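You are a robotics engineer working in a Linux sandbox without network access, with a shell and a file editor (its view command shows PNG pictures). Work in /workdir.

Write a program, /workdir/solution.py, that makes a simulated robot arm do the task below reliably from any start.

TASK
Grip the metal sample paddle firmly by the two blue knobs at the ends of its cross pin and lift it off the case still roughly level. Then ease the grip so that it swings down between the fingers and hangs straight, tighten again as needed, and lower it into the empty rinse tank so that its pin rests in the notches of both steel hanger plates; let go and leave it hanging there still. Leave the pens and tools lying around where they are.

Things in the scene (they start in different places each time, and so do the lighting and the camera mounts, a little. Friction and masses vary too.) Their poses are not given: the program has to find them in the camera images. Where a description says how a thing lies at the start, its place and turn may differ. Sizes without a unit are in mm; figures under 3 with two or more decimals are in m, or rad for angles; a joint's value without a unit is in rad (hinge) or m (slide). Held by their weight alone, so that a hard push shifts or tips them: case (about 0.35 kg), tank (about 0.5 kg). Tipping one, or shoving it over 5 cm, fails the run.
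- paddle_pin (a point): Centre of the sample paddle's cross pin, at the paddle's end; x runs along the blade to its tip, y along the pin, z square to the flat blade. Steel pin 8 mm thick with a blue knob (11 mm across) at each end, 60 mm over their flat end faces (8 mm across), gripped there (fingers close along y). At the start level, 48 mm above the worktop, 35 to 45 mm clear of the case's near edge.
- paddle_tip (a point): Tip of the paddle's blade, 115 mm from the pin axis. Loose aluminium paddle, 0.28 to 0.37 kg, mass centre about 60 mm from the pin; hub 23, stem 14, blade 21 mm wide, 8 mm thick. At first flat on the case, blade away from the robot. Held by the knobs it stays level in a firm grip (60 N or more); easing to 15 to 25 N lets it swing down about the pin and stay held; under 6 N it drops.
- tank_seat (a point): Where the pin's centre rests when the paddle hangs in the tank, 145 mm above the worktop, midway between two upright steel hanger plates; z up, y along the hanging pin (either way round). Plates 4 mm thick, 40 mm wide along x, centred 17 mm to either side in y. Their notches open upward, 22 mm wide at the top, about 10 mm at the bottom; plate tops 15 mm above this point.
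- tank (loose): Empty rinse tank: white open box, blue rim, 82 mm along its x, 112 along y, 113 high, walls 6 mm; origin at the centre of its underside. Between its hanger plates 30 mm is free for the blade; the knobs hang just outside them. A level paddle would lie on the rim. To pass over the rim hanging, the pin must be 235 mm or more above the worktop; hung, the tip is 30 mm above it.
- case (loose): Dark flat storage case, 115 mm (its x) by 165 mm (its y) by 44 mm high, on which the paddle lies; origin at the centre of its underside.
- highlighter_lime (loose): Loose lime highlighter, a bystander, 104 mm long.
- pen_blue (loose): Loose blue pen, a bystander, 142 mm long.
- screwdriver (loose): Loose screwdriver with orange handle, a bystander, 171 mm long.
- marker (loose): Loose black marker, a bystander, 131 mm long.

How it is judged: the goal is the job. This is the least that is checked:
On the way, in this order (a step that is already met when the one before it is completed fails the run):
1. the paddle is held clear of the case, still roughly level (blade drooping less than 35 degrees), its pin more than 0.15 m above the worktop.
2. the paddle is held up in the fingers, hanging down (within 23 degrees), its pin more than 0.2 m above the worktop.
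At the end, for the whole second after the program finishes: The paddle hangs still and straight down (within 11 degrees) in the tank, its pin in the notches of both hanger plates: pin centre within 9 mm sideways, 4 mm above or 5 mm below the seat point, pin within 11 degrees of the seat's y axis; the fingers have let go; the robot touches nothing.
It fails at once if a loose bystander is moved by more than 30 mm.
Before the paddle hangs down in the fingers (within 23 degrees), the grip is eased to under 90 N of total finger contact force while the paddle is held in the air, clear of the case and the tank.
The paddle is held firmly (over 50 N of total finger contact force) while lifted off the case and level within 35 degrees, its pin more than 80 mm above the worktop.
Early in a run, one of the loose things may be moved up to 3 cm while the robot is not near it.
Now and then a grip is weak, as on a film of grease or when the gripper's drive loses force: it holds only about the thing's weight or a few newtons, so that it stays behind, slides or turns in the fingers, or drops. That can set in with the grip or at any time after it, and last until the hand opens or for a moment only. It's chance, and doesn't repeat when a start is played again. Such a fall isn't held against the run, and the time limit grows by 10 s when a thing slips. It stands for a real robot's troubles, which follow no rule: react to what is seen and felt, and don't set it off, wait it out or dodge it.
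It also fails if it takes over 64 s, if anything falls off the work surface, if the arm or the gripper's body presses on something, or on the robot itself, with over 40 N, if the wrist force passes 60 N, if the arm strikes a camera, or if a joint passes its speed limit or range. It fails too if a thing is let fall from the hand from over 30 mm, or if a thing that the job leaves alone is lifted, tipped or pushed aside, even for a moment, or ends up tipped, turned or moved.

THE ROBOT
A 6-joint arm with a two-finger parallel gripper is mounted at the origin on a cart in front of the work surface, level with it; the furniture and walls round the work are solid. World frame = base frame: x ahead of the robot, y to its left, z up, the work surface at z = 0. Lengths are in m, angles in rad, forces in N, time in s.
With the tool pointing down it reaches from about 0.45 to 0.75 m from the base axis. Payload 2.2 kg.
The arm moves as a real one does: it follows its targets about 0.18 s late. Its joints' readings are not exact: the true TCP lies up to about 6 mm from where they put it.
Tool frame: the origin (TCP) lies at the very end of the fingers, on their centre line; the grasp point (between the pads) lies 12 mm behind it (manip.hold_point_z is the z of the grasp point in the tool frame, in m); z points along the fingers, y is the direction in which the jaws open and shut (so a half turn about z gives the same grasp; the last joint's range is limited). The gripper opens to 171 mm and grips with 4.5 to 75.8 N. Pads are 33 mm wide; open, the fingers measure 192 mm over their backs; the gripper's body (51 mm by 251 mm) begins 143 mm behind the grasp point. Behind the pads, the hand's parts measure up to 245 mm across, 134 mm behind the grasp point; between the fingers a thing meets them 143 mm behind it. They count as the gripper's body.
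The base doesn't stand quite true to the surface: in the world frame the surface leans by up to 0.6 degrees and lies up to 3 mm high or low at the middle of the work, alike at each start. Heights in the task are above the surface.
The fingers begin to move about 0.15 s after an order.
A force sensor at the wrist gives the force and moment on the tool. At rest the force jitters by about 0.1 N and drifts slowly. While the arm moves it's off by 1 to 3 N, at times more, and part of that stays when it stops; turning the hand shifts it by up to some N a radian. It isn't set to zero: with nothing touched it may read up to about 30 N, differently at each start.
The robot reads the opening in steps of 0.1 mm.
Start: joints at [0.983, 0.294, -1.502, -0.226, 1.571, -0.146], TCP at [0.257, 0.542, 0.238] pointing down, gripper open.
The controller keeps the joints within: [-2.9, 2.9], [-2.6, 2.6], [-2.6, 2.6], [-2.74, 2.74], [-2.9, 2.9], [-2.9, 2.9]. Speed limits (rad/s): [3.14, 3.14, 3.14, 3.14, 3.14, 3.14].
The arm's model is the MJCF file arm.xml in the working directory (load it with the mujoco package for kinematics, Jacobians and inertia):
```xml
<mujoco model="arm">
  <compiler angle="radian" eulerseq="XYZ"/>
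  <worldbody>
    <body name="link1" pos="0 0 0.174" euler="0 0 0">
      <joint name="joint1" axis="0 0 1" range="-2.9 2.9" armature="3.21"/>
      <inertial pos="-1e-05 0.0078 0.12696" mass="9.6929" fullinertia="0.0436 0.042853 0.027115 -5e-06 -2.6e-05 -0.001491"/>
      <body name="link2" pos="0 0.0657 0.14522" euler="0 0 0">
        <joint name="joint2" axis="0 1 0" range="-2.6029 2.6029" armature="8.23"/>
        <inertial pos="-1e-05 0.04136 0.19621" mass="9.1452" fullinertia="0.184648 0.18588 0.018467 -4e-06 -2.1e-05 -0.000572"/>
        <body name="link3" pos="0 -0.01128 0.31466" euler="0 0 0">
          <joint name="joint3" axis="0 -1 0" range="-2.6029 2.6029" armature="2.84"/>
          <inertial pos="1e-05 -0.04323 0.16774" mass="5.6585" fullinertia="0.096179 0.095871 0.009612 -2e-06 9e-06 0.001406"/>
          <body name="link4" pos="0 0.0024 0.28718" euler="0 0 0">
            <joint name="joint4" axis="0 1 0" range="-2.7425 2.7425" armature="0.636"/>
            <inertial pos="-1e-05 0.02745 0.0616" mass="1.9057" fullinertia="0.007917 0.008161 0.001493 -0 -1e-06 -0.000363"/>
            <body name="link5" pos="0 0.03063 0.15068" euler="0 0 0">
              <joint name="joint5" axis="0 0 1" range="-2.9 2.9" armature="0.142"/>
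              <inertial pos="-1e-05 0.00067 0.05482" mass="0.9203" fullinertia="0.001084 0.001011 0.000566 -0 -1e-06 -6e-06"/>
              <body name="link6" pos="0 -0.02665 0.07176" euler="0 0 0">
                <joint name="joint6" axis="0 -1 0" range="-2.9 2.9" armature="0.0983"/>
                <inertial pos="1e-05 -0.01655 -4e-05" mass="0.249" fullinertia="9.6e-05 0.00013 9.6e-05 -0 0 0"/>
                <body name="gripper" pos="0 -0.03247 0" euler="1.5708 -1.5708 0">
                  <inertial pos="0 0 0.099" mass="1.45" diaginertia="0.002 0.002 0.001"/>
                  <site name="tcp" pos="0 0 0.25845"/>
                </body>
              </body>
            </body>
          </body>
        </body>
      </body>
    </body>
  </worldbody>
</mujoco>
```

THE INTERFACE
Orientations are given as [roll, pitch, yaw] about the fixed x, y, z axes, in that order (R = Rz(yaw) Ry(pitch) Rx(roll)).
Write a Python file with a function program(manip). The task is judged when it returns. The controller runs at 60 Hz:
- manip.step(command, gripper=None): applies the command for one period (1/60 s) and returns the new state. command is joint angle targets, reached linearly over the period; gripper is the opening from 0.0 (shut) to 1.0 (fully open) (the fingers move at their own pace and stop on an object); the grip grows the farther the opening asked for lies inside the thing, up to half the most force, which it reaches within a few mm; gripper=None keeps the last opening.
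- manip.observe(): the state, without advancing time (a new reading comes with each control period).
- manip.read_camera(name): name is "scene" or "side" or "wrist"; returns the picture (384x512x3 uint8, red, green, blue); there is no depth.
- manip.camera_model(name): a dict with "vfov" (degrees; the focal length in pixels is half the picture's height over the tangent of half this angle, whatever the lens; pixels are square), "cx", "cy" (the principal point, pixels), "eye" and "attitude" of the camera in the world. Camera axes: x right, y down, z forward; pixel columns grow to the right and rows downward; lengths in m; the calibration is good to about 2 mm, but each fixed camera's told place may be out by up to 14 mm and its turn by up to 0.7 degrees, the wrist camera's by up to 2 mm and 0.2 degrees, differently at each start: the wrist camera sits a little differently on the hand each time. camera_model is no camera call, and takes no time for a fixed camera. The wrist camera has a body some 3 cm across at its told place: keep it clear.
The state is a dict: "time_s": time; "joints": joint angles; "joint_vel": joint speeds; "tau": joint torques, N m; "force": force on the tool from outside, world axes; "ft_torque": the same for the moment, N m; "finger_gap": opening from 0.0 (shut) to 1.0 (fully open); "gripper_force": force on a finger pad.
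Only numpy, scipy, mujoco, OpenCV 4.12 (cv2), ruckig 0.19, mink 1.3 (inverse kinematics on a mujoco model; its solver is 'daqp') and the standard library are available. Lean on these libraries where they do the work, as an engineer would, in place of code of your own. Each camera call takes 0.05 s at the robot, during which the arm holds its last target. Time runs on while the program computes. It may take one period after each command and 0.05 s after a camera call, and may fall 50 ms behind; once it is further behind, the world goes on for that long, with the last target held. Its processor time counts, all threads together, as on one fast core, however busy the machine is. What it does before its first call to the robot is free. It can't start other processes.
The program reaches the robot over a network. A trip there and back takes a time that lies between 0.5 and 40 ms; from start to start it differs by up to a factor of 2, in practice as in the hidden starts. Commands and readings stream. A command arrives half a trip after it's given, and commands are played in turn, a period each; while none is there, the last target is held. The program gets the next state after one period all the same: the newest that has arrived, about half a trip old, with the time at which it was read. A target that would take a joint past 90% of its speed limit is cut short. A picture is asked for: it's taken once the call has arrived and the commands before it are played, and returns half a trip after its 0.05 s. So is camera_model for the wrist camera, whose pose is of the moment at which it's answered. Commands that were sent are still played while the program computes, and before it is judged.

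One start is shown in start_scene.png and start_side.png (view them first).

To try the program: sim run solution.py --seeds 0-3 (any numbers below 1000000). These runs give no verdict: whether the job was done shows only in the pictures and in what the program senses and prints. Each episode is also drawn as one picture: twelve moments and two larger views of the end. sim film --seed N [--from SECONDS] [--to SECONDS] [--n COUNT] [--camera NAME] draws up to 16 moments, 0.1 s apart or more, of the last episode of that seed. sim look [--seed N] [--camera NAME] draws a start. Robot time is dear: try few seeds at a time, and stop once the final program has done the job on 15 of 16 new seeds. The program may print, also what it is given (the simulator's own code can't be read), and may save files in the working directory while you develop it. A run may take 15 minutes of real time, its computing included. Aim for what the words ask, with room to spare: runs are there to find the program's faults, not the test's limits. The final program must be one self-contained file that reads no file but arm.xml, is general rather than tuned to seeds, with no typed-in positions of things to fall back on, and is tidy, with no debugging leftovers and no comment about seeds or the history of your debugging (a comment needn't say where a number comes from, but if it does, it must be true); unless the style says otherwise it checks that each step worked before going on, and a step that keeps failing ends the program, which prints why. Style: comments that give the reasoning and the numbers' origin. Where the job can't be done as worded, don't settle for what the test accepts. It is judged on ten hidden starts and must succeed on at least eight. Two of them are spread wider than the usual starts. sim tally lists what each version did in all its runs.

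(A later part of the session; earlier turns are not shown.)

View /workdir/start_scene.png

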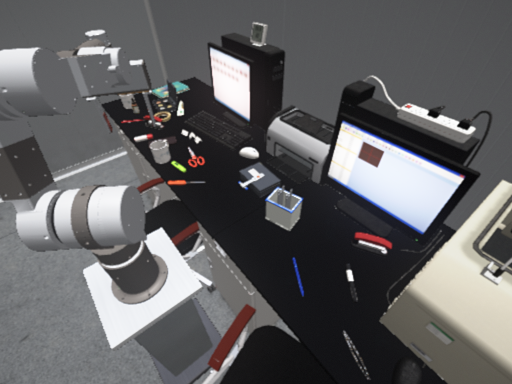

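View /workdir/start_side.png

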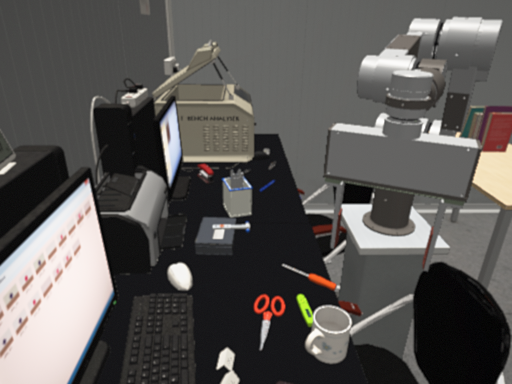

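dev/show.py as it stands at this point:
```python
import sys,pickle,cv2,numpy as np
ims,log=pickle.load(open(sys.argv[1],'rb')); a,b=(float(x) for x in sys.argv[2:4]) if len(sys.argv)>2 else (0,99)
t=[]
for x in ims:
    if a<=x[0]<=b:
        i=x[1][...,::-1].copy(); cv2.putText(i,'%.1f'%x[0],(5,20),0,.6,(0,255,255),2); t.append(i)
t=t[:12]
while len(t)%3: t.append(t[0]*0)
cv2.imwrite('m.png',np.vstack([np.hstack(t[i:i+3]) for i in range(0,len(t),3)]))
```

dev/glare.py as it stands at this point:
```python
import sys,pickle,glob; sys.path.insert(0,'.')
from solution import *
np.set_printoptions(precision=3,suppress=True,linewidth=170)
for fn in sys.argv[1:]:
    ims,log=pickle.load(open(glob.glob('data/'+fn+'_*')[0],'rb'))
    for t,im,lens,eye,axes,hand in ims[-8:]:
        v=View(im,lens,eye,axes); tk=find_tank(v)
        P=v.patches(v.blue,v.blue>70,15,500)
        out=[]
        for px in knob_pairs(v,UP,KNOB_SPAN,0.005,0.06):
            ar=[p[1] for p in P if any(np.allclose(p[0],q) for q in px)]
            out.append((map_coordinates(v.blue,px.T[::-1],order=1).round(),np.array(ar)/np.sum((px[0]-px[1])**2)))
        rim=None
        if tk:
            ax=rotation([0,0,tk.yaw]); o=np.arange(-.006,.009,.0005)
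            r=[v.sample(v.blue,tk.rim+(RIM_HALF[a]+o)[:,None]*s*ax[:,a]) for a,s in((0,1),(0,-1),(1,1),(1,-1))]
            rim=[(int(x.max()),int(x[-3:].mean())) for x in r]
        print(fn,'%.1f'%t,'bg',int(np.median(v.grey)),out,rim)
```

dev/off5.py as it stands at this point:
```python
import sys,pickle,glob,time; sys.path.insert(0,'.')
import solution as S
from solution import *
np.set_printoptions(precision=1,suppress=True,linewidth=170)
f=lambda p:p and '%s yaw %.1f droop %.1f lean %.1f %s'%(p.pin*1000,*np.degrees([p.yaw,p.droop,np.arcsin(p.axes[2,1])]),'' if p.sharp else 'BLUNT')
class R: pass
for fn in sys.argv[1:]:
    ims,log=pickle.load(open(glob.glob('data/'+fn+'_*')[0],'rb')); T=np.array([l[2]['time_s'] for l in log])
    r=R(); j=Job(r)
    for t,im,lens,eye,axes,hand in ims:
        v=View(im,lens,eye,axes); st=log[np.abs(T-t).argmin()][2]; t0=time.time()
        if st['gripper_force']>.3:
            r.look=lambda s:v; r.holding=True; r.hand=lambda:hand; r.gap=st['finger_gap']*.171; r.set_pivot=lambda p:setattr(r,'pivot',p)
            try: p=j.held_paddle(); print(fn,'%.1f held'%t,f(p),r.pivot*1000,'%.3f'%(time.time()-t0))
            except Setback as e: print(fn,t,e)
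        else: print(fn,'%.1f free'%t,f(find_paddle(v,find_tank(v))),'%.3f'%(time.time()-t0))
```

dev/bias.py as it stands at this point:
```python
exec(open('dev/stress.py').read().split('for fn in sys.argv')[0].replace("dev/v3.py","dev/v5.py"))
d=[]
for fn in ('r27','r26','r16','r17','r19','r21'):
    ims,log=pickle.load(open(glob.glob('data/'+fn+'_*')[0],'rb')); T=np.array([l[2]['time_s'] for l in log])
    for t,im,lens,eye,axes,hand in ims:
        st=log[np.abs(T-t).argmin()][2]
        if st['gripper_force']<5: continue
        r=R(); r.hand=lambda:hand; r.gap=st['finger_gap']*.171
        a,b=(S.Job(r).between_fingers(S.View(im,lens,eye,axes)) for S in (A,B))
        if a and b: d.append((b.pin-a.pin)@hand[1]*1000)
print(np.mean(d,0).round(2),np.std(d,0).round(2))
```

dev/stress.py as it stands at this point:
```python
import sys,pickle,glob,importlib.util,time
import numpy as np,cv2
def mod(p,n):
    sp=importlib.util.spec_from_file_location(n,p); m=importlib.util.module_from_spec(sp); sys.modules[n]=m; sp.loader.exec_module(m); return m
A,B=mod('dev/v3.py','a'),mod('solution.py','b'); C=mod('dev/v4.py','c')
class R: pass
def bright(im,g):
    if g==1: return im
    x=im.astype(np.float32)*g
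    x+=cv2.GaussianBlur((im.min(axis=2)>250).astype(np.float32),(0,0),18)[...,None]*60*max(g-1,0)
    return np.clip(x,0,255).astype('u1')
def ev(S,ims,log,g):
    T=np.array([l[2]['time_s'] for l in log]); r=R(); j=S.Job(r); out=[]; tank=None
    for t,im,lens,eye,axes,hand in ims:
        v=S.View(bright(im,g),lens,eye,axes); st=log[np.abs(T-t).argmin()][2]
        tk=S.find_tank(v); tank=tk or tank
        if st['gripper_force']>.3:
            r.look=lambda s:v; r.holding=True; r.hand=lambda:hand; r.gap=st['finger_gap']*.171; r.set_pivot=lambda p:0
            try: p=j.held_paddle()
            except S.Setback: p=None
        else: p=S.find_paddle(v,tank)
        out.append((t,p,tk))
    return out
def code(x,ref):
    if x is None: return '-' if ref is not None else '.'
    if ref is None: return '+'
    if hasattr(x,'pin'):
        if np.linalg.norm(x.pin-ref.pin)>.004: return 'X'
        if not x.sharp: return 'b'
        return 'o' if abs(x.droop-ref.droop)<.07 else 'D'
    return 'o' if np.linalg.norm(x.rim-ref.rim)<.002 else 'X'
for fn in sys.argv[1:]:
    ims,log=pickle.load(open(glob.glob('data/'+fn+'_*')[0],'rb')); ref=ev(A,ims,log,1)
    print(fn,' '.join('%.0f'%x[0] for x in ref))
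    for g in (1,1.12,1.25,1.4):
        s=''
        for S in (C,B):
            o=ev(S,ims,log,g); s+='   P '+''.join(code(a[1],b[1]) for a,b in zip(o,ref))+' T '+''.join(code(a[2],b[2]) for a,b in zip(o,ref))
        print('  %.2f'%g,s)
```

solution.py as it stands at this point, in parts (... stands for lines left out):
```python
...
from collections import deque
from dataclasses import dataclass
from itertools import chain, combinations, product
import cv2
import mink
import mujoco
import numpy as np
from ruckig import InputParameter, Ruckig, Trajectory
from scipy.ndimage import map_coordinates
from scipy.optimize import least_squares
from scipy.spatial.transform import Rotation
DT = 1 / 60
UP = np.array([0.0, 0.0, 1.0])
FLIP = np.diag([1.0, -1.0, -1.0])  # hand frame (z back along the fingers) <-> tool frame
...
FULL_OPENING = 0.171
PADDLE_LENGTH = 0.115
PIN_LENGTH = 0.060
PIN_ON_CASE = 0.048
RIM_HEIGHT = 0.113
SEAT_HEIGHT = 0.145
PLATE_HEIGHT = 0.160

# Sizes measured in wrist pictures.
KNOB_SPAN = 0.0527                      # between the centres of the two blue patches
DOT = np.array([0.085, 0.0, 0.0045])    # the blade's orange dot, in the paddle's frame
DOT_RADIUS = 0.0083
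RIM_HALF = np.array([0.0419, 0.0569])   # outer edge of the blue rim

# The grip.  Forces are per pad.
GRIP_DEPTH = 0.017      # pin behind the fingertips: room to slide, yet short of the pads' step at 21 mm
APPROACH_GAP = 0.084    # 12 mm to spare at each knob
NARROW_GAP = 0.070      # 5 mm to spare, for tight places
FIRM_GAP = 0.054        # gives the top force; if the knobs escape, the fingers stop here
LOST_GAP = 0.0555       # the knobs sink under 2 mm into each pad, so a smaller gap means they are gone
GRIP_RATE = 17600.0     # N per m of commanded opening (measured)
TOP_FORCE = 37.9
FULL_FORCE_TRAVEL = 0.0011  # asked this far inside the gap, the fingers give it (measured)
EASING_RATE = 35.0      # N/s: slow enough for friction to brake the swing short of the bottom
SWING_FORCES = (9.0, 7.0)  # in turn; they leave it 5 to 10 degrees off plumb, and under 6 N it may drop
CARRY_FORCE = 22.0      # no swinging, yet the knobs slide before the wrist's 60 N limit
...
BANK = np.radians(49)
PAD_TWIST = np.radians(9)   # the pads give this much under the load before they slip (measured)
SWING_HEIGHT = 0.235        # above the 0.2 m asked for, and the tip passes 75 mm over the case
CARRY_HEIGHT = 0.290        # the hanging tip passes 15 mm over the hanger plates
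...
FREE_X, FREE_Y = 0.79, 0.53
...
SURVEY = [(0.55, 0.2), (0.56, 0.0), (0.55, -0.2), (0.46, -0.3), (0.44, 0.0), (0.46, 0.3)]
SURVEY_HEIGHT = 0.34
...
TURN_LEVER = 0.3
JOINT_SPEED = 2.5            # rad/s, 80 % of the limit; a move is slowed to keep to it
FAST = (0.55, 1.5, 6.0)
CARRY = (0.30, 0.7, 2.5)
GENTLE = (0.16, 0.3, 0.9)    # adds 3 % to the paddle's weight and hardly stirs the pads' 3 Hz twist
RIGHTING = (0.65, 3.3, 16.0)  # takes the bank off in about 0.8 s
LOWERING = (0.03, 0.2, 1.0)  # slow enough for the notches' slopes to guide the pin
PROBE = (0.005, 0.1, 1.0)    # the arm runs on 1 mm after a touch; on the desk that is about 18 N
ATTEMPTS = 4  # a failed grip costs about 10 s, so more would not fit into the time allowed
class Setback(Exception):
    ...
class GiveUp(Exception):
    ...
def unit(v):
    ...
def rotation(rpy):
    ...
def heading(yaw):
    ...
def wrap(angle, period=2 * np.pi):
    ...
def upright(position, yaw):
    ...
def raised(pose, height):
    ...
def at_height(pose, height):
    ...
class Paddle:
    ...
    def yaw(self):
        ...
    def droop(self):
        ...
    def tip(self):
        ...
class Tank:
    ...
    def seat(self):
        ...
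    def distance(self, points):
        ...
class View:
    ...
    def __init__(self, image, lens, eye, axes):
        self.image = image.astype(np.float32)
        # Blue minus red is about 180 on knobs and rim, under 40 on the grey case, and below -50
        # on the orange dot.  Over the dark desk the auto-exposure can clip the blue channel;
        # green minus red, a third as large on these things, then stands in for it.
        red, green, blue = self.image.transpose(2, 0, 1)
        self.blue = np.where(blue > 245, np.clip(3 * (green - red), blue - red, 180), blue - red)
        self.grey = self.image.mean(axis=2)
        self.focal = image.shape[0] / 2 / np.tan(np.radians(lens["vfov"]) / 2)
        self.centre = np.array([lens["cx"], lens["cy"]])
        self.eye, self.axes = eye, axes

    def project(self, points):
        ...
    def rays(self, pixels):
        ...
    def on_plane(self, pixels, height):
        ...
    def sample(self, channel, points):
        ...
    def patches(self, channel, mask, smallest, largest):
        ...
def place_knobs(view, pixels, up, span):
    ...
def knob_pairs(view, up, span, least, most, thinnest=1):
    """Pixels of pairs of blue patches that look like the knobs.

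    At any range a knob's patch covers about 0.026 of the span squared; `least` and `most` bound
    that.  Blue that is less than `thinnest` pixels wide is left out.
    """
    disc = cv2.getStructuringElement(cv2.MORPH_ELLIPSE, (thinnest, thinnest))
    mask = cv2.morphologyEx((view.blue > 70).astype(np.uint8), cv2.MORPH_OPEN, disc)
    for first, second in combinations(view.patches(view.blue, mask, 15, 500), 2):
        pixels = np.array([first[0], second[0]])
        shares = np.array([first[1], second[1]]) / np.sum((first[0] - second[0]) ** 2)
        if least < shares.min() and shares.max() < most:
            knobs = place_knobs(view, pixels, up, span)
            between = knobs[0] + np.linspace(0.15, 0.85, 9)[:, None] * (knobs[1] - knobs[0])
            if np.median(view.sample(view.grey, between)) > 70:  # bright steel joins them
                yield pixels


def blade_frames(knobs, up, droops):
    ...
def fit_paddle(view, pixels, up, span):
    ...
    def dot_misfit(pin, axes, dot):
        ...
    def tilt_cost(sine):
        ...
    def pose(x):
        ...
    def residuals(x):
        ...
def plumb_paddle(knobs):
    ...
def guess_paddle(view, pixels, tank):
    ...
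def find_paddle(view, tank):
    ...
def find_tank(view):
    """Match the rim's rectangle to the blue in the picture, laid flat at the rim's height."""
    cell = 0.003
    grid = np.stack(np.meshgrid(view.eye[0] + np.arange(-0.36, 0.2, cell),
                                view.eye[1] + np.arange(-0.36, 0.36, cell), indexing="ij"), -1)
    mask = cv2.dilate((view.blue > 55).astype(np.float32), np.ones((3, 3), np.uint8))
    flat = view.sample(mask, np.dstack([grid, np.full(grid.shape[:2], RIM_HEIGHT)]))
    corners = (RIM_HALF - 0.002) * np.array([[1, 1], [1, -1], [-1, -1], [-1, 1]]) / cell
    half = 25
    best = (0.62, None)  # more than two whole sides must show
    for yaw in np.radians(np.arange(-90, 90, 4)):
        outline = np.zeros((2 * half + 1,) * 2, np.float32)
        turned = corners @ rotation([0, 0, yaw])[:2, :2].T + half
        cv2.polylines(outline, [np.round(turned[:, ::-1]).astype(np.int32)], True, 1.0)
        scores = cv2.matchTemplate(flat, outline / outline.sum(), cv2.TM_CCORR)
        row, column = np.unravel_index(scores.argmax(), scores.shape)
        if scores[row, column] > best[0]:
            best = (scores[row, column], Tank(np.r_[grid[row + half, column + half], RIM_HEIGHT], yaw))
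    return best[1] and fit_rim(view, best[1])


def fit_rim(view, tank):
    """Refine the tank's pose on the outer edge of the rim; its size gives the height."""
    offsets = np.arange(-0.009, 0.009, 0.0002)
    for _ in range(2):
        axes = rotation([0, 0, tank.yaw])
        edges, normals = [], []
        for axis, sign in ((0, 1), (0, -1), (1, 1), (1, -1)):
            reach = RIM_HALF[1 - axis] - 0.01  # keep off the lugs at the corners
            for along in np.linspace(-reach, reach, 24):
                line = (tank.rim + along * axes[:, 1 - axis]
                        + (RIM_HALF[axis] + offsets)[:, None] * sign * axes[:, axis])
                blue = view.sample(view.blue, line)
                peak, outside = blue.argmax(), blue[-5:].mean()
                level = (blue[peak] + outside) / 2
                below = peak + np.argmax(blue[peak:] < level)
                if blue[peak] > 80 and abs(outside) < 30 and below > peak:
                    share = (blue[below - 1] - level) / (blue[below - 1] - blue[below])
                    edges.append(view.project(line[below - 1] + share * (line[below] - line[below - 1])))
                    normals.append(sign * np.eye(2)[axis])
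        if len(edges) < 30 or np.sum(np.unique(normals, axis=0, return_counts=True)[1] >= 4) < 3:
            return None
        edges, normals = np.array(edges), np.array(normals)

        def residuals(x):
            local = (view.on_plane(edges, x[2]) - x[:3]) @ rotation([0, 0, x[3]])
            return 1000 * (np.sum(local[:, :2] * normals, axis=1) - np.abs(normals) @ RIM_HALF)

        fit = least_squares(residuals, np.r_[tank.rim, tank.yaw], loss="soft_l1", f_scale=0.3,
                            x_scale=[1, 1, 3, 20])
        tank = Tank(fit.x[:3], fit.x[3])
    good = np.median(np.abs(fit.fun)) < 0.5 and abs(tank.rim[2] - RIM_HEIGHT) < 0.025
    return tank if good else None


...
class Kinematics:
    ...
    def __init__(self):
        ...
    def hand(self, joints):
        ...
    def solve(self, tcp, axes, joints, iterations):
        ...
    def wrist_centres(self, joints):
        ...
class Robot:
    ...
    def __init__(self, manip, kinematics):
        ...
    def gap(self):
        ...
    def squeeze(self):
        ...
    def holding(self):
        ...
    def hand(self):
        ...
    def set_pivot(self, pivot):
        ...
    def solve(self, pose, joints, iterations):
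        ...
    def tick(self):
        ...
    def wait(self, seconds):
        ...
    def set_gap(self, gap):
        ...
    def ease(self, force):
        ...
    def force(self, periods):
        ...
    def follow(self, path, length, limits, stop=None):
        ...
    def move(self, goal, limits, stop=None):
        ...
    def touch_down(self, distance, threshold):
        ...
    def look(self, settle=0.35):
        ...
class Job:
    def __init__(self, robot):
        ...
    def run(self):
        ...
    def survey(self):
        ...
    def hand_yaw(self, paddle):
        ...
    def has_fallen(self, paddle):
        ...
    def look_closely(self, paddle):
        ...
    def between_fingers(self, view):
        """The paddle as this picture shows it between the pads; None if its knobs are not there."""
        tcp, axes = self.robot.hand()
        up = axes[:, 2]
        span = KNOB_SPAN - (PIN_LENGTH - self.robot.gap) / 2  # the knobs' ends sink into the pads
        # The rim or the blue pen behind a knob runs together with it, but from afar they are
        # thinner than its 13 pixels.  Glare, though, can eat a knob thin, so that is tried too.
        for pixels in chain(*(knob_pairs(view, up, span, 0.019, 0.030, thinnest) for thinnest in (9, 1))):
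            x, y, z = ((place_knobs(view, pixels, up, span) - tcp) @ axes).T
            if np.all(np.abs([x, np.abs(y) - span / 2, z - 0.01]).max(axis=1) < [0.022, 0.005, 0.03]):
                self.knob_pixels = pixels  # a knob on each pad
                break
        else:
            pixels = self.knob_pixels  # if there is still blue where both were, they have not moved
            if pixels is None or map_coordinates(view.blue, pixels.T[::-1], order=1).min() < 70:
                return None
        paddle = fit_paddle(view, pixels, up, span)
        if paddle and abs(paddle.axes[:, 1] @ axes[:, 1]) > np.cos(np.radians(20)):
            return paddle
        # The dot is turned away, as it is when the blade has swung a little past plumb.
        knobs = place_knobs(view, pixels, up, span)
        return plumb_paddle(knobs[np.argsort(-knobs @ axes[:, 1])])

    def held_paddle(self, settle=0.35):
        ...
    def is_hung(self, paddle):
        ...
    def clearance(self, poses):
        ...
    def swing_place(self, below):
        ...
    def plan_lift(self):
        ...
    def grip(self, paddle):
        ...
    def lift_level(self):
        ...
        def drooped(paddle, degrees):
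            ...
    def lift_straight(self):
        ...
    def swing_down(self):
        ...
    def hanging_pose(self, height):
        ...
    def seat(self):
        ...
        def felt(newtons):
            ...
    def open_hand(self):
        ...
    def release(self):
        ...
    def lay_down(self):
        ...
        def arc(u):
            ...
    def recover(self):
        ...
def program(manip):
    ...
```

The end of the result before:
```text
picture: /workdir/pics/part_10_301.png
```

```bash
cd /workdir && python - <<'EOF'
s=open('dev/wrap.py').read()
s=s.replace("                r=f(j,*a)\n","                if CFG.get('stop')==name: raise S.GiveUp('dev stop')\n                r=f(j,*a)\n")
s=s.replace("if CFG.get('stop')==name:","if CFG.get('stop')==name and j.lifted:")
open('dev/wrap.py','w').write(s)
EOF
echo "dict(stop='recover')" > dev/cfg.txt; sim run dev/wrap.py --seeds 301; echo '{}' > dev/cfg.txt; f=$(ls -t data/*.pkl|head -1); python dev/show.py $f 22 29.3 >/dev/null; python dev/glare.py $(basename $f | cut -d_ -f1)
```

View /workdir/m.png

```text
seed 301: ran (34.1 s)
  peaks (forces smoothed over 0.04 s; joint_speed as a share of its limit): {'wrist_N': 5.06, 'joint_speed': 0.62}
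  printed:
    4.6 survey done [ 471.8 -220.9   41.6] [8.8 5.6] tank [604.6 203.9 110.9] -20.8
    6.8 look_closely done [ 473.7 -221.2   47.1] [9.  1.8] tank [604.6 203.9 110.9] -20.8
      8.6 held z 0.048 droop 0.2 lean 0.3 pivot [ 0.1 -0.4 17.8] gap 58.8 F 37.9 rpy [0. 0. 9.]
    8.6 grip done None
      12.2 held z 0.123 droop 18.5 lean -43.2 pivot [-0.1 -0.5 17.8] gap 58.8 F 37.9 rpy [-45.  13.   9.]
      14.6 held z 0.235 droop -0.3 lean -48.9 pivot [-0.  -0.5 17.5] gap 58.8 F 37.9 rpy [-49.   -5.9 -18.2]
    lifted: pin at 0.235 m, blade drooping -0 deg
    14.6 lift_level done None
      16.8 held z 0.233 droop 83.7 lean -1.8 pivot [-1.2 -0.3 16.2] gap 59.5 F 8.9 rpy [  0.   -5.9 -18.2]
    eased to 8.9 N a pad: hanging at 84 deg
    16.8 swing_down done None
      18.0 held z 0.290 droop 84.5 lean 0.3 pivot [-1.1 -0.4 16.7] gap 59.2 F 22.0 rpy [  0.   -5.9 -18.2]
      20.5 held z 0.287 droop 88.6 lean 0.0 pivot [-1.3 -0.4 16.2] gap 59.2 F 22.0 rpy [ -0.4  -0.4 -22.7]
      23.4 held z 0.172 droop 89.4 lean 0.0 pivot [-1.5 -0.3 16.9] gap 59.2 F 22.0 rpy [ -0.5   1.  -22.7]
      27.1 held z 0.145 droop 89.8 lean 0.1 pivot [-1.6 -0.3 17. ] gap 59.2 F 22.0 rpy [ -0.6   1.6 -23.3]
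    lowered: pin +2.5 mm from the seat's height
    27.1 seat done True
    32.8 s: the paddle does not hang still in the notches
    stopped: dev stop
    /workdir/data/r30_103.pkl
seed 301 drawn, picture: /workdir/pics/film_59_301.png
1 run
r30 31.3 bg 39 [] [(132, -11), (102, 4), (140, 2), (118, -5)]
r30 31.5 bg 39 [(array([131.,  73.], dtype=float32), array([0.025, 0.013]))] [(132, -11), (121, 9), (143, 4), (136, -5)]
r30 31.7 bg 39 [] [(133, -12), (101, 4), (141, 3), (136, -5)]
r30 31.9 bg 39 [] [(135, -11), (101, 5), (141, 2), (133, -4)]
r30 32.1 bg 39 [(array([132.,  71.], dtype=float32), array([0.025, 0.011]))] [(132, -12), (104, 8), (142, 3), (118, -4)]
r30 32.4 bg 39 [] [(132, -11), (101, 6), (141, 3), (135, -5)]
r30 32.6 bg 39 [] [(132, -12), (101, 5), (142, 2), (117, -5)]
r30 32.8 bg 39 [(array([131.,  72.], dtype=float32), array([0.025, 0.014]))] [(131, -11), (118, 9), (142, 2), (118, -3)]
```

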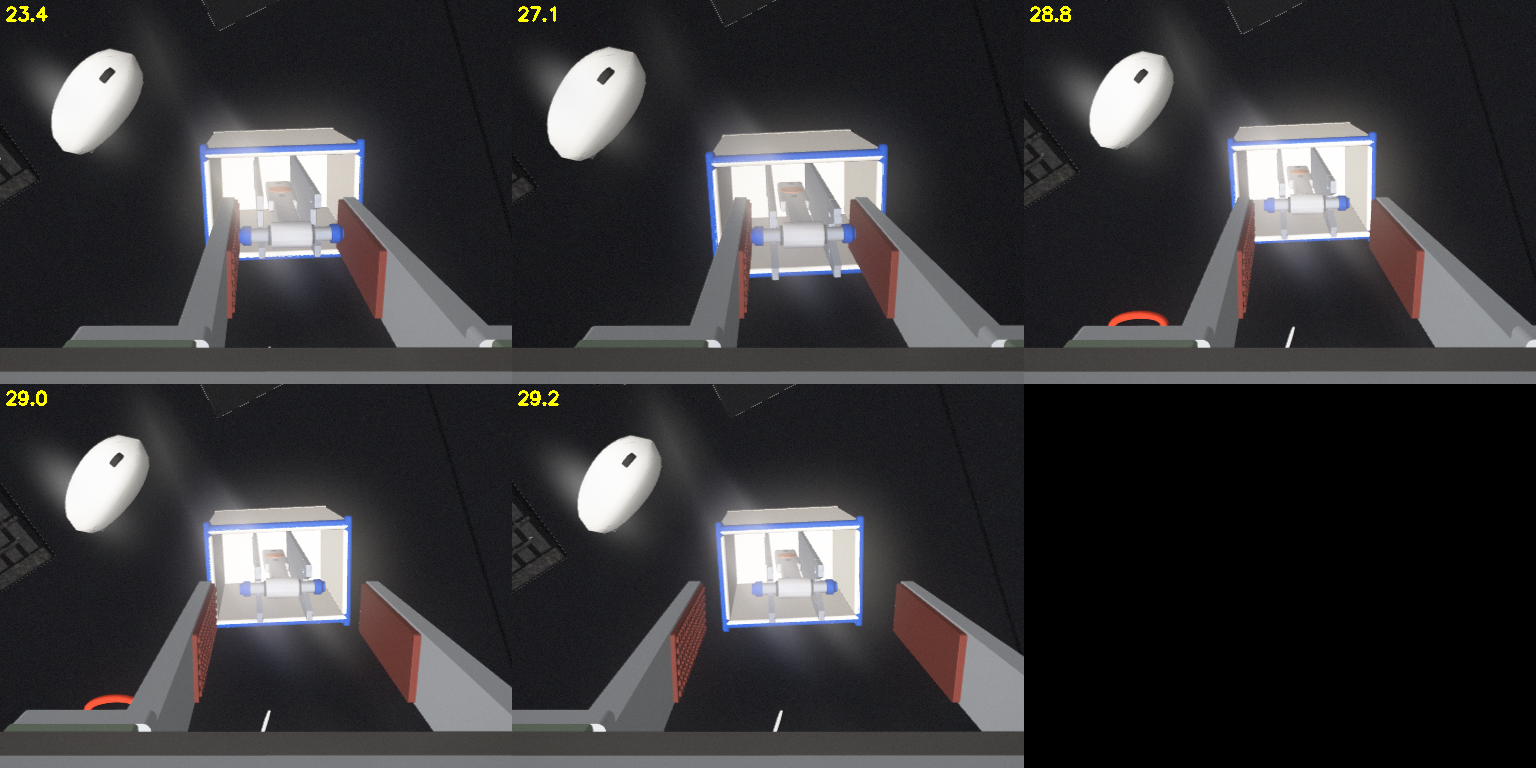

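```bash
cd /workdir && cp solution.py dev/v6.py && cat > dev/edit15.py <<'EOF'
s=open('solution.py').read()
def rep(a,b,n=1):
    global s
    assert s.count(a)==n,(s.count(a),a)
    s=s.replace(a,b)
rep('''    disc = cv2.getStructuringElement(cv2.MORPH_ELLIPSE, (thinnest, thinnest))
    mask = cv2.morphologyEx((view.blue > 70).astype(np.uint8), cv2.MORPH_OPEN, disc)
''','''    # Lens flare can pale a knob to a third; a pale patch is cut at about half its own peak.
    peak = cv2.dilate(cv2.blur(view.blue, (3, 3)), np.ones((11, 11), np.uint8))
    mask = (peak > LEAST_BLUE) & (view.blue > np.minimum(0.55 * peak, 70))
    disc = cv2.getStructuringElement(cv2.MORPH_ELLIPSE, (thinnest, thinnest))
    mask = cv2.morphologyEx(mask.astype(np.uint8), cv2.MORPH_OPEN, disc)
''')
rep('''RIM_HALF = np.array([0.0419, 0.0569])   # outer edge of the blue rim
''','''RIM_HALF = np.array([0.0419, 0.0569])   # outer edge of the blue rim
LEAST_BLUE = 52                         # blue minus red: the grey case stays under 40, plus noise
''')
rep("# Sizes measured in wrist pictures.","# Measured in wrist pictures.")
rep("(view.blue > 55)","(view.blue > LEAST_BLUE)")
rep("blue[peak] > 80 and","blue[peak] > LEAST_BLUE and")
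rep("order=1).min() < 70:","order=1).min() < LEAST_BLUE:")
rep('''        # Blue minus red is about 180 on knobs and rim, under 40 on the grey case, and below -50
        # on the orange dot.  Over the dark desk the auto-exposure can clip the blue channel;
        # green minus red, a third as large on these things, then stands in for it.
''','''        # Blue minus red is about 180 on knobs and rim, and below -50 on the orange dot.  Over
        # the dark desk the auto-exposure can clip the blue channel; green minus red, a third
        # as large on these things, then stands in for it.
''')
open('solution.py','w').write(s)
EOF
python dev/edit15.py && python - <<'EOF'
s=open('dev/stress.py').read()
s=s.replace("mod('dev/v3.py','a'),mod('solution.py','b'); C=mod('dev/v4.py','c')","mod('dev/v6.py','a'),mod('solution.py','b'); C=A")
s=s.replace("    if g==1: return im\n","    if g==1: return im\n    if g<0: return (im*(1+g)+(-g)*200*np.clip(2*cv2.GaussianBlur((im.mean(2)>150).astype('f4'),(0,0),25),0,1)[...,None]).astype('u1')\n")
s=s.replace("(1,1.12,1.25,1.4)","(1,1.25,-.25,-.5,-.6)").replace("ref=ev(A,","ref=ev(B,")
open('dev/stress.py','w').write(s)
EOF
python dev/stress.py r30 r27 r16 r17 r26 r29 r28 r22; python dev/off5.py r30 | tail -22 | cut -c1-100 | awk 'NR<6'
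```

```text
r30 2 3 5 7 9 12 15 17 18 21 23 27 29 29 29 29 30 30 30 30 30 31 31 31 31 32 32 32 32 32 33 33
  1.00    P ..oooooooooo-------------------- T oo.......ooo-ooooooooooooooooooo   P ..oooooooooooooooooooooooooooooo T oo.......ooooooooooooooooooooooo
  1.25    P ..Xoooobbooo-------------------- T oo.......ooooooooooooooooooooooo   P ..Xoooobbooooooooooooooooooooooo T oo.......ooooooooooooooooooooooo
  -0.25    P ..-ooooboooo-------------------- T oo.......o-o-ooooooooooooooooooo   P ..Xooooboooooooooooooooooooooooo T oo.......o-o-ooooooooooooooooooo
  -0.50    P ..------------------------------ T -o.......-----------------------   P ..-oooobbobo-------------------- T -o.......----ooooooooooooooooooo
  -0.60    P ..------------------------------ T --.......-----------------------   P ..-oooo-bb--------X------------- T -o.......-----------------------
r27 2 3 5 7 9 12 15 18 19 22 25 29 30 31 31 31
  1.00    P ..oooooooooobbbb T ooo......oo-oooo   P ..oooooooooobbbb T ooo......ooooooo
  1.25    P ..Xoooo-obbbbbbb T ooo......oo--ooo   P ..Xoooo-obbbbbbb T ooo......oo--ooo
  -0.25    P ..Xoooo-ooob---- T oXo......oo--ooo   P ..Xoooobooobbbbb T ooo......oo--ooo
  -0.50    P ..-oooo--b------ T ---......-------   P ..Xoooo-bbbb---- T o--......o------
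  -0.60    P ..-------------- T ---......-------   P +.Xoooo-bbbb---- T ---......-------
r16 2 3 6 7 11 14 16 17 19 20 23 23 26 28 28 28 29
  1.00    P o.ooooooooooooooo T .o......ooo..oooo   P o.ooooooooooooooo T .o......ooo..oooo
  1.25    P X.ooooooooooobooo T .o......ooo..oooo   P X.ooooooooooobooo T .o......ooo..oooo
  -0.25    P o.ooooooooooooooo T .o......ooo..oooo   P o.ooooooooooooooo T .o......ooo..oooo
  -0.50    P o.ooooooooooo---- T .-......oo-..----   P o.ooooooooooo-ooo T .-......oo-..--oo
  -0.60    P -.o-------------- T .-......---..----   P X.ooooooooooo--X- T .-......oo-..----
r17 2 3 5 7 11 13 15 16 19 19 22 22 26 27 27 28 28
  1.00    P .oooooooooooooooo T oo......ooooooooo   P .oooooooooooooooo T oo......ooooooooo
  1.25    P .Xooooooooooooooo T oo......ooooooooo   P .Xooooooooooooooo T oo......ooooooooo
  -0.25    P .Xooooooooooooooo T o-......oooo-oooo   P .Xooooooooooooooo T oo......ooooooooo
  -0.50    P .Xo---ooooooooooo T o-......oooo-oooo   P .Xooooooooooooooo T o-......oooo-oooo
  -0.60    P .-o-------------- T --......---------   P .Xooooooooooooooo T o-......oo---oooo
r26 2 3 6 7 11 14 16 17 19 21 27 31 32 34 37 41 43 43 43 43
  1.00    P oooooooooooooooooooo T .o...........ooooooo   P oooooooooooooooooooo T .o...........ooooooo
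  1.25    P oooooooooboooooooooo T .o...........ooooooo   P oooooooooboooooooooo T .o...........ooooooo
  -0.25    P oooooooooooooooooooo T .o...........ooooooo   P oooooooooooooooooooo T .o...........ooooooo
  -0.50    P ooo--ooooooooooooooo T .o...........o--oooo   P oooooooooooooooooooo T .o...........o--oooo
  -0.60    P oXo---ooo-o-oooooooo T .-...........-------   P oooooooooooooooooooo T .o...........o----oo
r29 2 3 5 7 11 13 16 23 27 29 31 33 34 36 40 42 44 45 47 50 54 56 56 56 57
  1.00    P ooooooooooooooooooooooooo T .o................ooooooo   P ooooooooooooooooooooooooo T .o................ooooooo
  1.25    P bbooooooooooooooooooooooo T .o................oo-oooo   P bbooooooooooooooooooooooo T .o................oo-oooo
  -0.25    P ooooooooooooooooooooooooo T .o................o---ooo   P ooooooooooooooooooooooooo T .o................o--oooo
  -0.50    P ooooooo-oooooooooooo----- T .o................o----oo   P ooooooooooooooooooooooooo T .o................o----oo
  -0.60    P --o------o-oo------------ T .-................-------   P oDooooo-oooooooooooooXX-X T .o................o----o-
r28 2 3 5 7 11 13 15 16 18 19 20 23 25 26 28 29 30 33 34 36 37 39 40 42 44 46 47 48 50
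  1.00    P ooooo.....b.....b.....b.....b T .o.......oo....oo....oo....oo   P ooooo.....b.....b.....b.....b T .o.......oo....oo....oo....oo
  1.25    P bbooo.....b.....b.....b.....b T .o.......oo....oo....oo....oo   P bbooo.....b.....b.....b.....b T .o.......oo....oo....oo....oo
  -0.25    P ooooo.....b.....b.....b.....b T .o.......oo....oo....oo....oo   P ooooo.....b.....b.....b.....b T .o.......oo....oo....oo....oo
  -0.50    P ooooo.....b.....b.....b.....b T .o.......--....--....--....--   P ooooo.....b.....b.....b.....b T .o.......oo....oo....oo....oo
  -0.60    P --o--.....b....+b....+b.....b T .-.......--....--....--....--   P oDooo.....b.....b.....b.....b T .o.......oo....oo....oo....oo
r22 2 3 5 7 11 13 15 17 18 20 20 23 25 26 31 32 34 35 40 40 42 44 48 49 51
  1.00    P .oooooooooo.oo..oo..oo..o T oo.......oooo...o...o...o   P .oooooooooo.oo..oo..oo..o T oo.......oooo...o...o...o
  1.25    P .Xooooooooo.oo..oo..oo..o T oo.......oooo...o...o...o   P .Xooooooooo.oo..oo..oo..o T oo.......oooo...o...o...o
  -0.25    P .Xooooooooo.oo..oo..oo..o T oo.......oooo...o...o...o   P .Xooooooooo.oo..oo..oo..o T oo.......oooo...o...o...o
  -0.50    P .Xo---ooooo.oo..oo..oo..o T o-.......oooo...o...o...o   P .Xooooooooo.oo..oo..oo..o T o-.......oooo...o...o...o
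  -0.60    P .-o--------.-o..oo..oo..o T --.......----...-...-...-   P .Xooooooooo.oo..oo..oo..o T o-.......oooo...o...o...o
r30 23.4 held [585.1 195.4 171.7] yaw -20.6 droop 89.5 lean 0.1  [-1.4 -0.4 16.8] 0.009
r30 27.1 held [585.4 195.1 144.9] yaw -21.4 droop 89.8 lean 0.1  [-1.7 -0.4 16.7] 0.009
r30 28.8 free [584.7 195.1 143.1] yaw -21.6 droop 89.7 lean 0.0  0.041
r30 29.0 free [585.2 195.1 143.7] yaw -21.4 droop 89.7 lean 0.1  0.041
r30 29.2 free [585.1 195.2 143.3] yaw -21.4 droop 89.6 lean 0.2  0.041
```

```bash
cd /workdir && python - <<'EOF'
s=open('solution.py').read()
a="        for pixels in chain(*(knob_pairs(view, up, span, 0.019, 0.030, thinnest) for thinnest in (9, 1))):\n"
assert a in s
s=s.replace(a,"""        for pixels in chain(knob_pairs(view, up, span, 0.019, 0.033, thinnest=9),
                            knob_pairs(view, up, span, 0.019, 0.030)):
""")
open('solution.py','w').write(s)
EOF
python dev/lines.py | grep new; awk 'length>110{print FNR": "length}' solution.py; md5sum solution.py; sim run solution.py --seeds 400-403
```

```text
(0, 'new') 47 pin mm p50/p95/max [0.  0.  0.2] deg [0.  0.  0.3] stale 0.00
(3, 'new') 188 pin mm p50/p95/max [0.1 0.3 0.7] deg [0.  0.3 0.9] stale 0.00
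(5, 'new') 188 pin mm p50/p95/max [0.2 0.7 1.4] deg [0.1 0.7 1.8] stale 0.00
(7, 'new') 188 pin mm p50/p95/max [0.2 1.  3.3] deg [0.1 0.9 7.2] stale 0.00
(10, 'new') 188 pin mm p50/p95/max [ 0.2  1.1 10.6] deg [ 0.1  1.7 17.6] stale 0.31
e1d6b76e051690adb792a756c66b1a4d  solution.py
seed 400: ran (30.75 s)
  peaks (forces smoothed over 0.04 s; joint_speed as a share of its limit): {'wrist_N': 6.24, 'joint_speed': 0.61}
  printed:
    lifted: pin at 0.235 m, blade drooping -0 deg
    eased to 8.8 N a pad: hanging at 88 deg
    lowered: pin +1.5 mm from the seat's height
    hung: pin [-0.2  0.1  0.1] mm from the seat, blade at 90 deg
seed 401: ran (30.42 s)
  peaks (forces smoothed over 0.04 s; joint_speed as a share of its limit): {'wrist_N': 4.96, 'joint_speed': 0.54}
  printed:
    lifted: pin at 0.235 m, blade drooping 6 deg
    eased to 9.0 N a pad: hanging at 85 deg
    lowered: pin +1.0 mm from the seat's height
    hung: pin [-0.1 -0.1 -0.9] mm from the seat, blade at 90 deg
seed 402: ran (28.94 s)
  peaks (forces smoothed over 0.04 s; joint_speed as a share of its limit): {'wrist_N': 5.15, 'joint_speed': 0.56}
  printed:
    lifted: pin at 0.235 m, blade drooping -1 deg
    eased to 8.8 N a pad: hanging at 84 deg
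    lowered: pin +1.4 mm from the seat's height
    hung: pin [-0.3 -0.1  0. ] mm from the seat, blade at 90 deg
seed 403: ran (29.17 s)
  peaks (forces smoothed over 0.04 s; joint_speed as a share of its limit): {'wrist_N': 5.1, 'joint_speed': 0.53}
  printed:
    lifted: pin at 0.235 m, blade drooping -2 deg
    eased to 8.8 N a pad: hanging at 84 deg
    lowered: pin -0.1 mm from the seat's height
    hung: pin [-0.1 -0.1 -1. ] mm from the seat, blade at 90 deg
seed 400 drawn, picture: /workdir/pics/film_63_400.png
seed 401 drawn, picture: /workdir/pics/film_63_401.png
seed 402 drawn, picture: /workdir/pics/film_63_402.png
seed 403 drawn, picture: /workdir/pics/film_63_403.png
4 run
```

```bash
cd /workdir && sim run solution.py --seeds 404-407
```

```text
seed 404: ran (29.49 s)
  peaks (forces smoothed over 0.04 s; joint_speed as a share of its limit): {'wrist_N': 4.98, 'joint_speed': 0.53}
  printed:
    lifted: pin at 0.234 m, blade drooping -2 deg
    eased to 8.9 N a pad: hanging at 84 deg
    lowered: pin +0.9 mm from the seat's height
    hung: pin [0.3 0.  0.8] mm from the seat, blade at 90 deg
seed 405: ran (29.02 s)
  peaks (forces smoothed over 0.04 s; joint_speed as a share of its limit): {'wrist_N': 4.9, 'joint_speed': 0.62}
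  printed:
    lifted: pin at 0.235 m, blade drooping 0 deg
    eased to 9.0 N a pad: hanging at 87 deg
    lowered: pin +2.8 mm from the seat's height
    hung: pin [-0.4  0.1  0.6] mm from the seat, blade at 89 deg
seed 406: ran (28.32 s)
  peaks (forces smoothed over 0.04 s; joint_speed as a share of its limit): {'wrist_N': 5.16, 'joint_speed': 0.62}
  printed:
    lifted: pin at 0.235 m, blade drooping 1 deg
    eased to 9.0 N a pad: hanging at 87 deg
    lowered: pin +1.6 mm from the seat's height
    hung: pin [-0.4 -0.2 -0. ] mm from the seat, blade at 90 deg
seed 407: ran (32.35 s)
  peaks (forces smoothed over 0.04 s; joint_speed as a share of its limit): {'wrist_N': 5.01, 'joint_speed': 0.57}
  printed:
    lifted: pin at 0.234 m, blade drooping -1 deg
    eased to 7.1 N a pad: hanging at 83 deg
    lowered: pin +0.2 mm from the seat's height
    hung: pin [-0.1 -0.  -0.4] mm from the seat, blade at 90 deg
seed 404 drawn, picture: /workdir/pics/film_67_404.png
seed 405 drawn, picture: /workdir/pics/film_67_405.png
seed 406 drawn, picture: /workdir/pics/film_67_406.png
seed 407 drawn, picture: /workdir/pics/film_67_407.png
4 run
```

```bash
cd /workdir && sim run solution.py --seeds 408-411
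```

```text
seed 408: ran (31.07 s)
  peaks (forces smoothed over 0.04 s; joint_speed as a share of its limit): {'wrist_N': 6.51, 'joint_speed': 0.57}
  printed:
    lifted: pin at 0.235 m, blade drooping -1 deg
    eased to 7.1 N a pad: hanging at 82 deg
    lowered: pin +0.4 mm from the seat's height
    hung: pin [-0.3  0.1 -0.6] mm from the seat, blade at 90 deg
seed 409: ran (29.11 s)
  peaks (forces smoothed over 0.04 s; joint_speed as a share of its limit): {'wrist_N': 5.65, 'joint_speed': 0.62}
  printed:
    lifted: pin at 0.235 m, blade drooping 0 deg
    eased to 8.8 N a pad: hanging at 87 deg
    lowered: pin +0.4 mm from the seat's height
    hung: pin [-0.1 -0.1 -0.5] mm from the seat, blade at 90 deg
seed 410: ran (31.99 s)
  peaks (forces smoothed over 0.04 s; joint_speed as a share of its limit): {'wrist_N': 5.54, 'joint_speed': 0.51}
  printed:
    lifted: pin at 0.235 m, blade drooping -2 deg
    eased to 7.1 N a pad: hanging at 82 deg
    lowered: pin -0.5 mm from the seat's height
    hung: pin [ 0.1  0.1 -1.2] mm from the seat, blade at 90 deg
seed 411: ran (34.92 s)
  peaks (forces smoothed over 0.04 s; joint_speed as a share of its limit): {'wrist_N': 5.11, 'joint_speed': 0.61}
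  printed:
    7.3 s: the grip is weak (8 N)
    lifted: pin at 0.235 m, blade drooping 0 deg
    eased to 9.0 N a pad: hanging at 83 deg
    lowered: pin +0.8 mm from the seat's height
    hung: pin [-0.2 -0.1 -0.2] mm from the seat, blade at 89 deg
seed 408 drawn, picture: /workdir/pics/film_71_408.png
seed 409 drawn, picture: /workdir/pics/film_71_409.png
seed 410 drawn, picture: /workdir/pics/film_71_410.png
seed 411 drawn, picture: /workdir/pics/film_71_411.png
4 run
```

```bash
cd /workdir && sim run solution.py --seeds 412-415; md5sum solution.py; sim tally
```

```text
seed 412: ran (29.51 s)
  peaks (forces smoothed over 0.04 s; joint_speed as a share of its limit): {'wrist_N': 5.26, 'joint_speed': 0.61}
  printed:
    lifted: pin at 0.235 m, blade drooping -0 deg
    eased to 9.0 N a pad: hanging at 84 deg
    lowered: pin -0.3 mm from the seat's height
    hung: pin [ 0.1  0.  -0.3] mm from the seat, blade at 90 deg
seed 413: ran (29.77 s)
  peaks (forces smoothed over 0.04 s; joint_speed as a share of its limit): {'wrist_N': 5.29, 'joint_speed': 0.6}
  printed:
    lifted: pin at 0.235 m, blade drooping -0 deg
    eased to 8.8 N a pad: hanging at 84 deg
    lowered: pin +0.8 mm from the seat's height
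    hung: pin [0.1 0.2 0.9] mm from the seat, blade at 90 deg
seed 414: ran (31.08 s)
  peaks (forces smoothed over 0.04 s; joint_speed as a share of its limit): {'wrist_N': 4.82, 'joint_speed': 0.61}
  printed:
    lifted: pin at 0.235 m, blade drooping 10 deg
    eased to 7.4 N a pad: hanging at 83 deg
    lowered: pin +4.6 mm from the seat's height
    hung: pin [-0.8 -0.5 -1.6] mm from the seat, blade at 90 deg
seed 415: ran (29.5 s)
  peaks (forces smoothed over 0.04 s; joint_speed as a share of its limit): {'wrist_N': 4.93, 'joint_speed': 0.63}
  printed:
    lifted: pin at 0.235 m, blade drooping -1 deg
    eased to 7.1 N a pad: hanging at 83 deg
    lowered: pin +0.2 mm from the seat's height
    hung: pin [-0.3 -0.  -0.7] mm from the seat, blade at 90 deg
seed 412 drawn, picture: /workdir/pics/film_75_412.png
seed 413 drawn, picture: /workdir/pics/film_75_413.png
seed 414 drawn, picture: /workdir/pics/film_75_414.png
seed 415 drawn, picture: /workdir/pics/film_75_415.png
4 run
e1d6b76e051690adb792a756c66b1a4d  solution.py
versions 1-10: 15 runs
version 11, dev/p9.py: 1 runs, on seeds 5; peak wrist force 21 N, highest fall 0 mm, largest shift of a thing to be left alone 0 mm
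version 12, dev/p9.py: 1 runs, on seeds 5; peak wrist force 4 N, highest fall 14 mm, largest shift of a thing to be left alone 0 mm
version 13, dev/p9.py: 3 runs, on seeds 5; peak wrist force 17 N, highest fall 0 mm, largest shift of a thing to be left alone 51 mm
version 14, dev/wrap.py: 8 runs, on seeds 0-5; peak wrist force 8 N, highest fall 98 mm, largest shift of a thing to be left alone 0 mm
version 15, dev/wrap.py: 6 runs, on seeds 2-3; peak wrist force 72 N, highest fall 175 mm, largest shift of a thing to be left alone 4 mm
version 16, dev/wrap.py: 3 runs, on seeds 2,103,208; peak wrist force 30 N, highest fall 204 mm, largest shift of a thing to be left alone 0 mm
version 17, solution.py: 4 runs, on seeds 100-103; peak wrist force 6 N, highest fall 0 mm, largest shift of a thing to be left alone 0 mm
version 18, solution.py: 12 runs, on seeds 200-211; peak wrist force 26 N, highest fall 28 mm, largest shift of a thing to be left alone 0 mm
version 19, dev/wrap.py: 1 runs, on seeds 208; peak wrist force 6 N, highest fall 0 mm, largest shift of a thing to be left alone 0 mm
version 20, solution.py: 4 runs, on seeds 300-303; peak wrist force 7 N, highest fall 0 mm, largest shift of a thing to be left alone 0 mm
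version 21, dev/wrap.py: 1 runs, on seeds 301; peak wrist force 5 N, highest fall 0 mm, largest shift of a thing to be left alone 0 mm
version 22, solution.py as it stands: 16 runs, on seeds 400-415; peak wrist force 6 N, highest fall 0 mm, largest shift of a thing to be left alone 0 mm
```

```bash
cd /workdir && python - <<'EOF'
import cv2,glob,numpy as np
t=[]
for s in range(400,416):
    im=cv2.imread(glob.glob(f'pics/film_*_{s}.png')[0])[675:,:600][110:350,180:480]
    im=im.copy(); cv2.putText(im,str(s),(4,18),0,.6,(0,255,255),2); t.append(im)
cv2.imwrite('m.png',np.vstack([np.hstack(t[i:i+4]) for i in range(0,16,4)]))
EOF
grep -n -i -E "seed|open\(|pickle|imwrite" solution.py; wc -l solution.py
```

View /workdir/m.png

```text
931 solution.py
```

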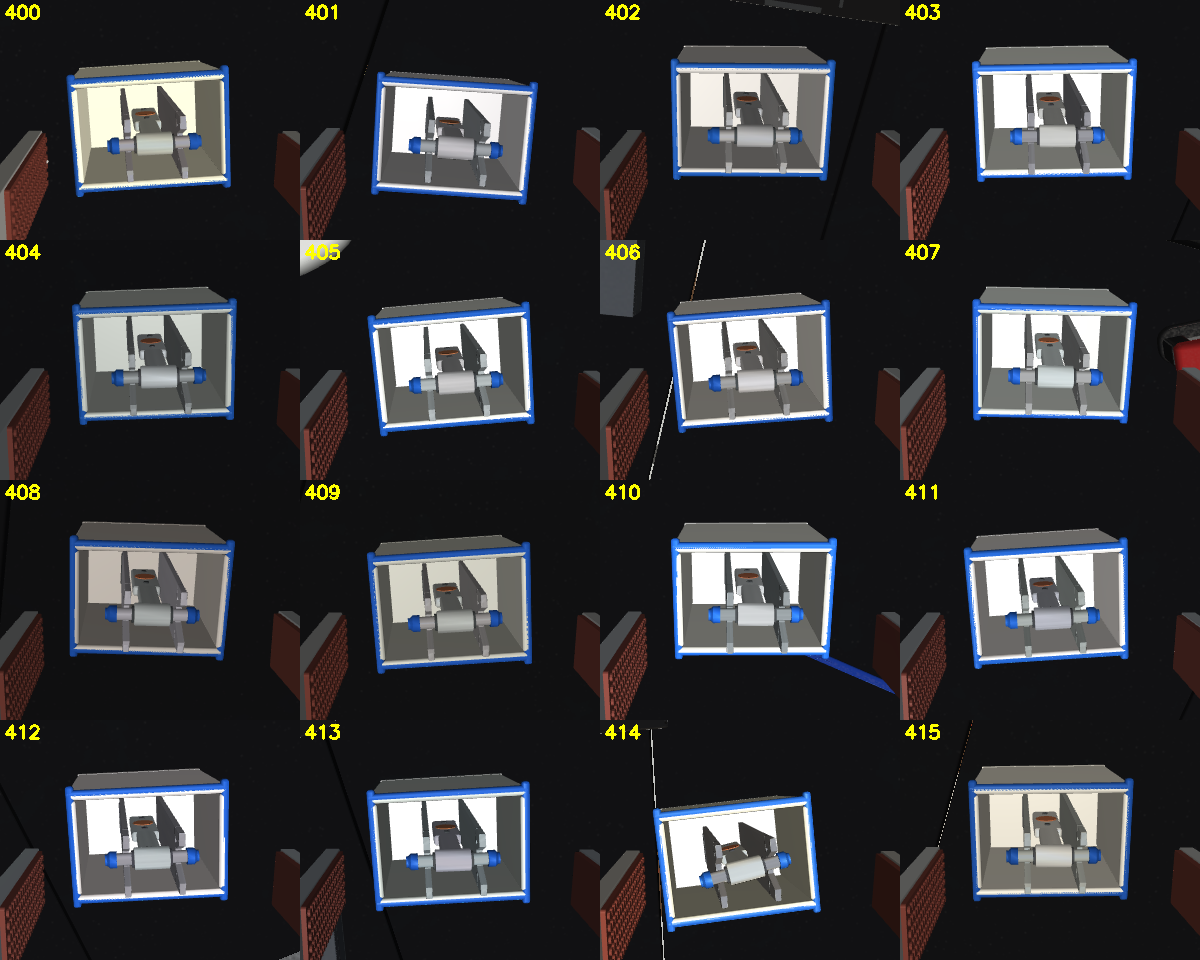

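```bash
cd /workdir && sim film --seed 414 --from 13 --to 31 --n 16 --camera wrist; python -c "
import cv2,glob
im=cv2.imread(glob.glob('pics/film_*_414.png')[0])[675:]
cv2.imwrite('m.png',cv2.resize(im[140:350,210:430],None,fx=4,fy=4,interpolation=cv2.INTER_CUBIC))"
```

View /workdir/m.png

View /workdir/pics/part_11_414.png

```text
picture: /workdir/pics/part_11_414.png
```

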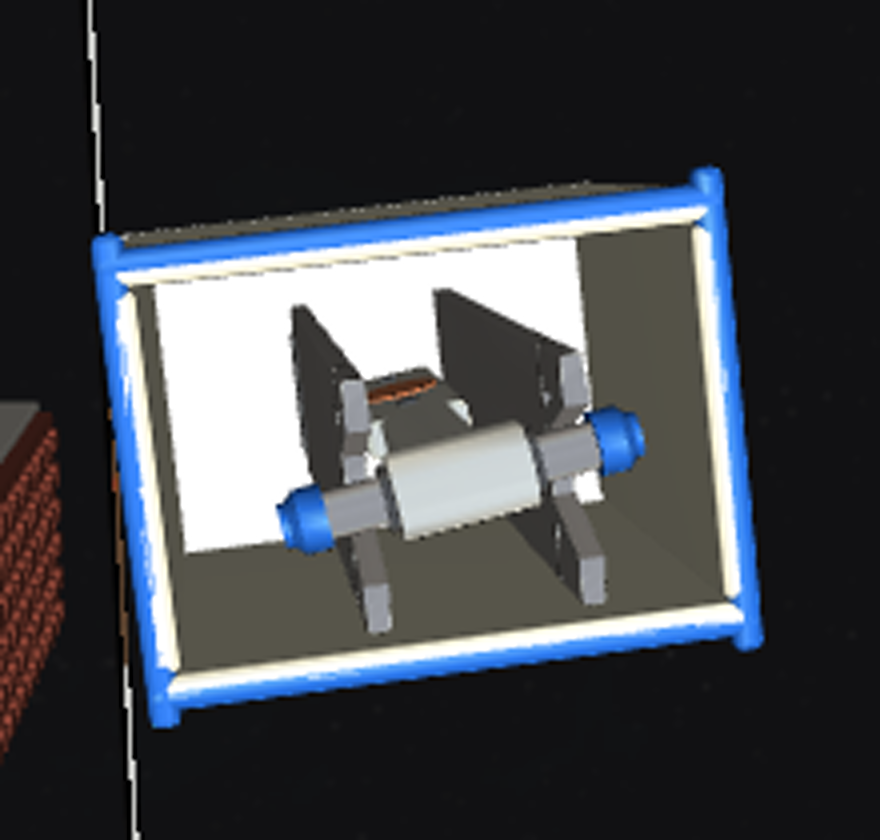

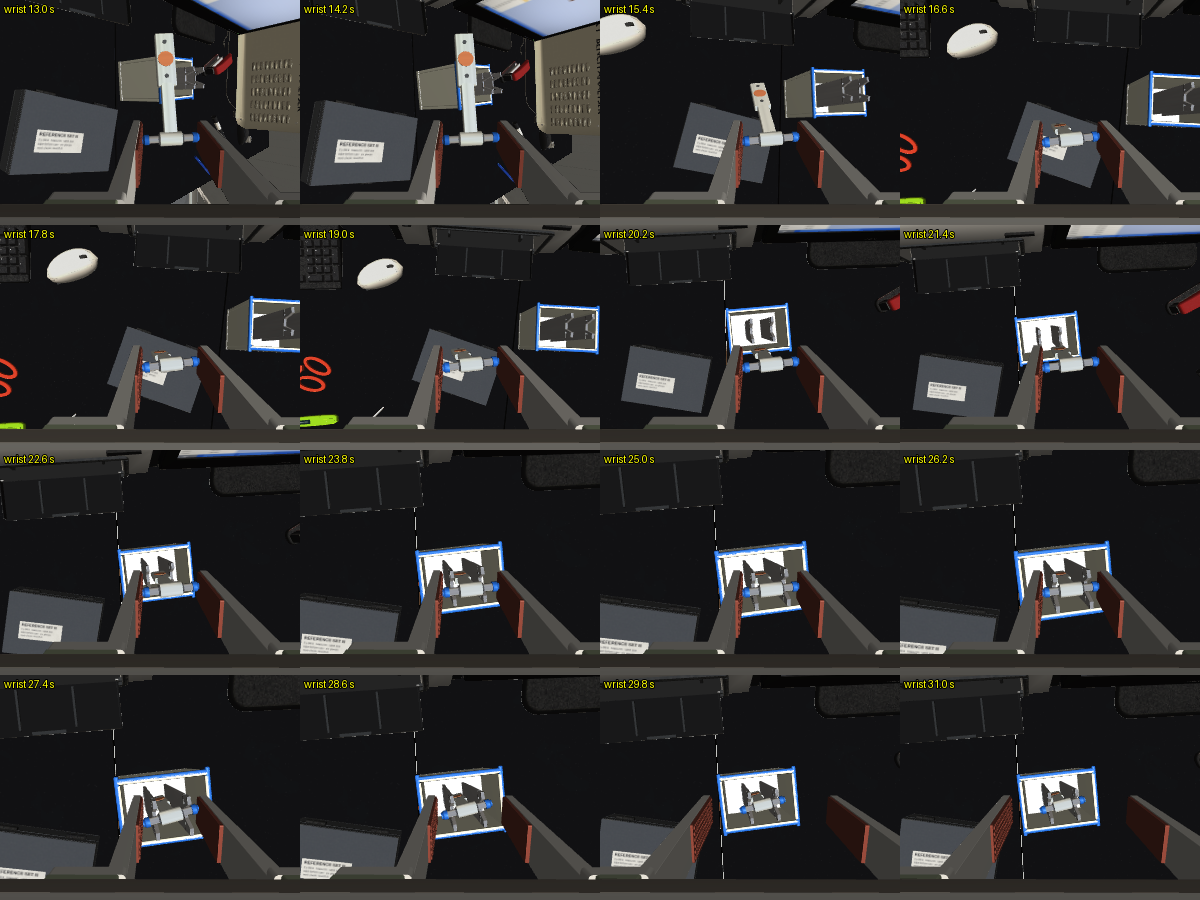

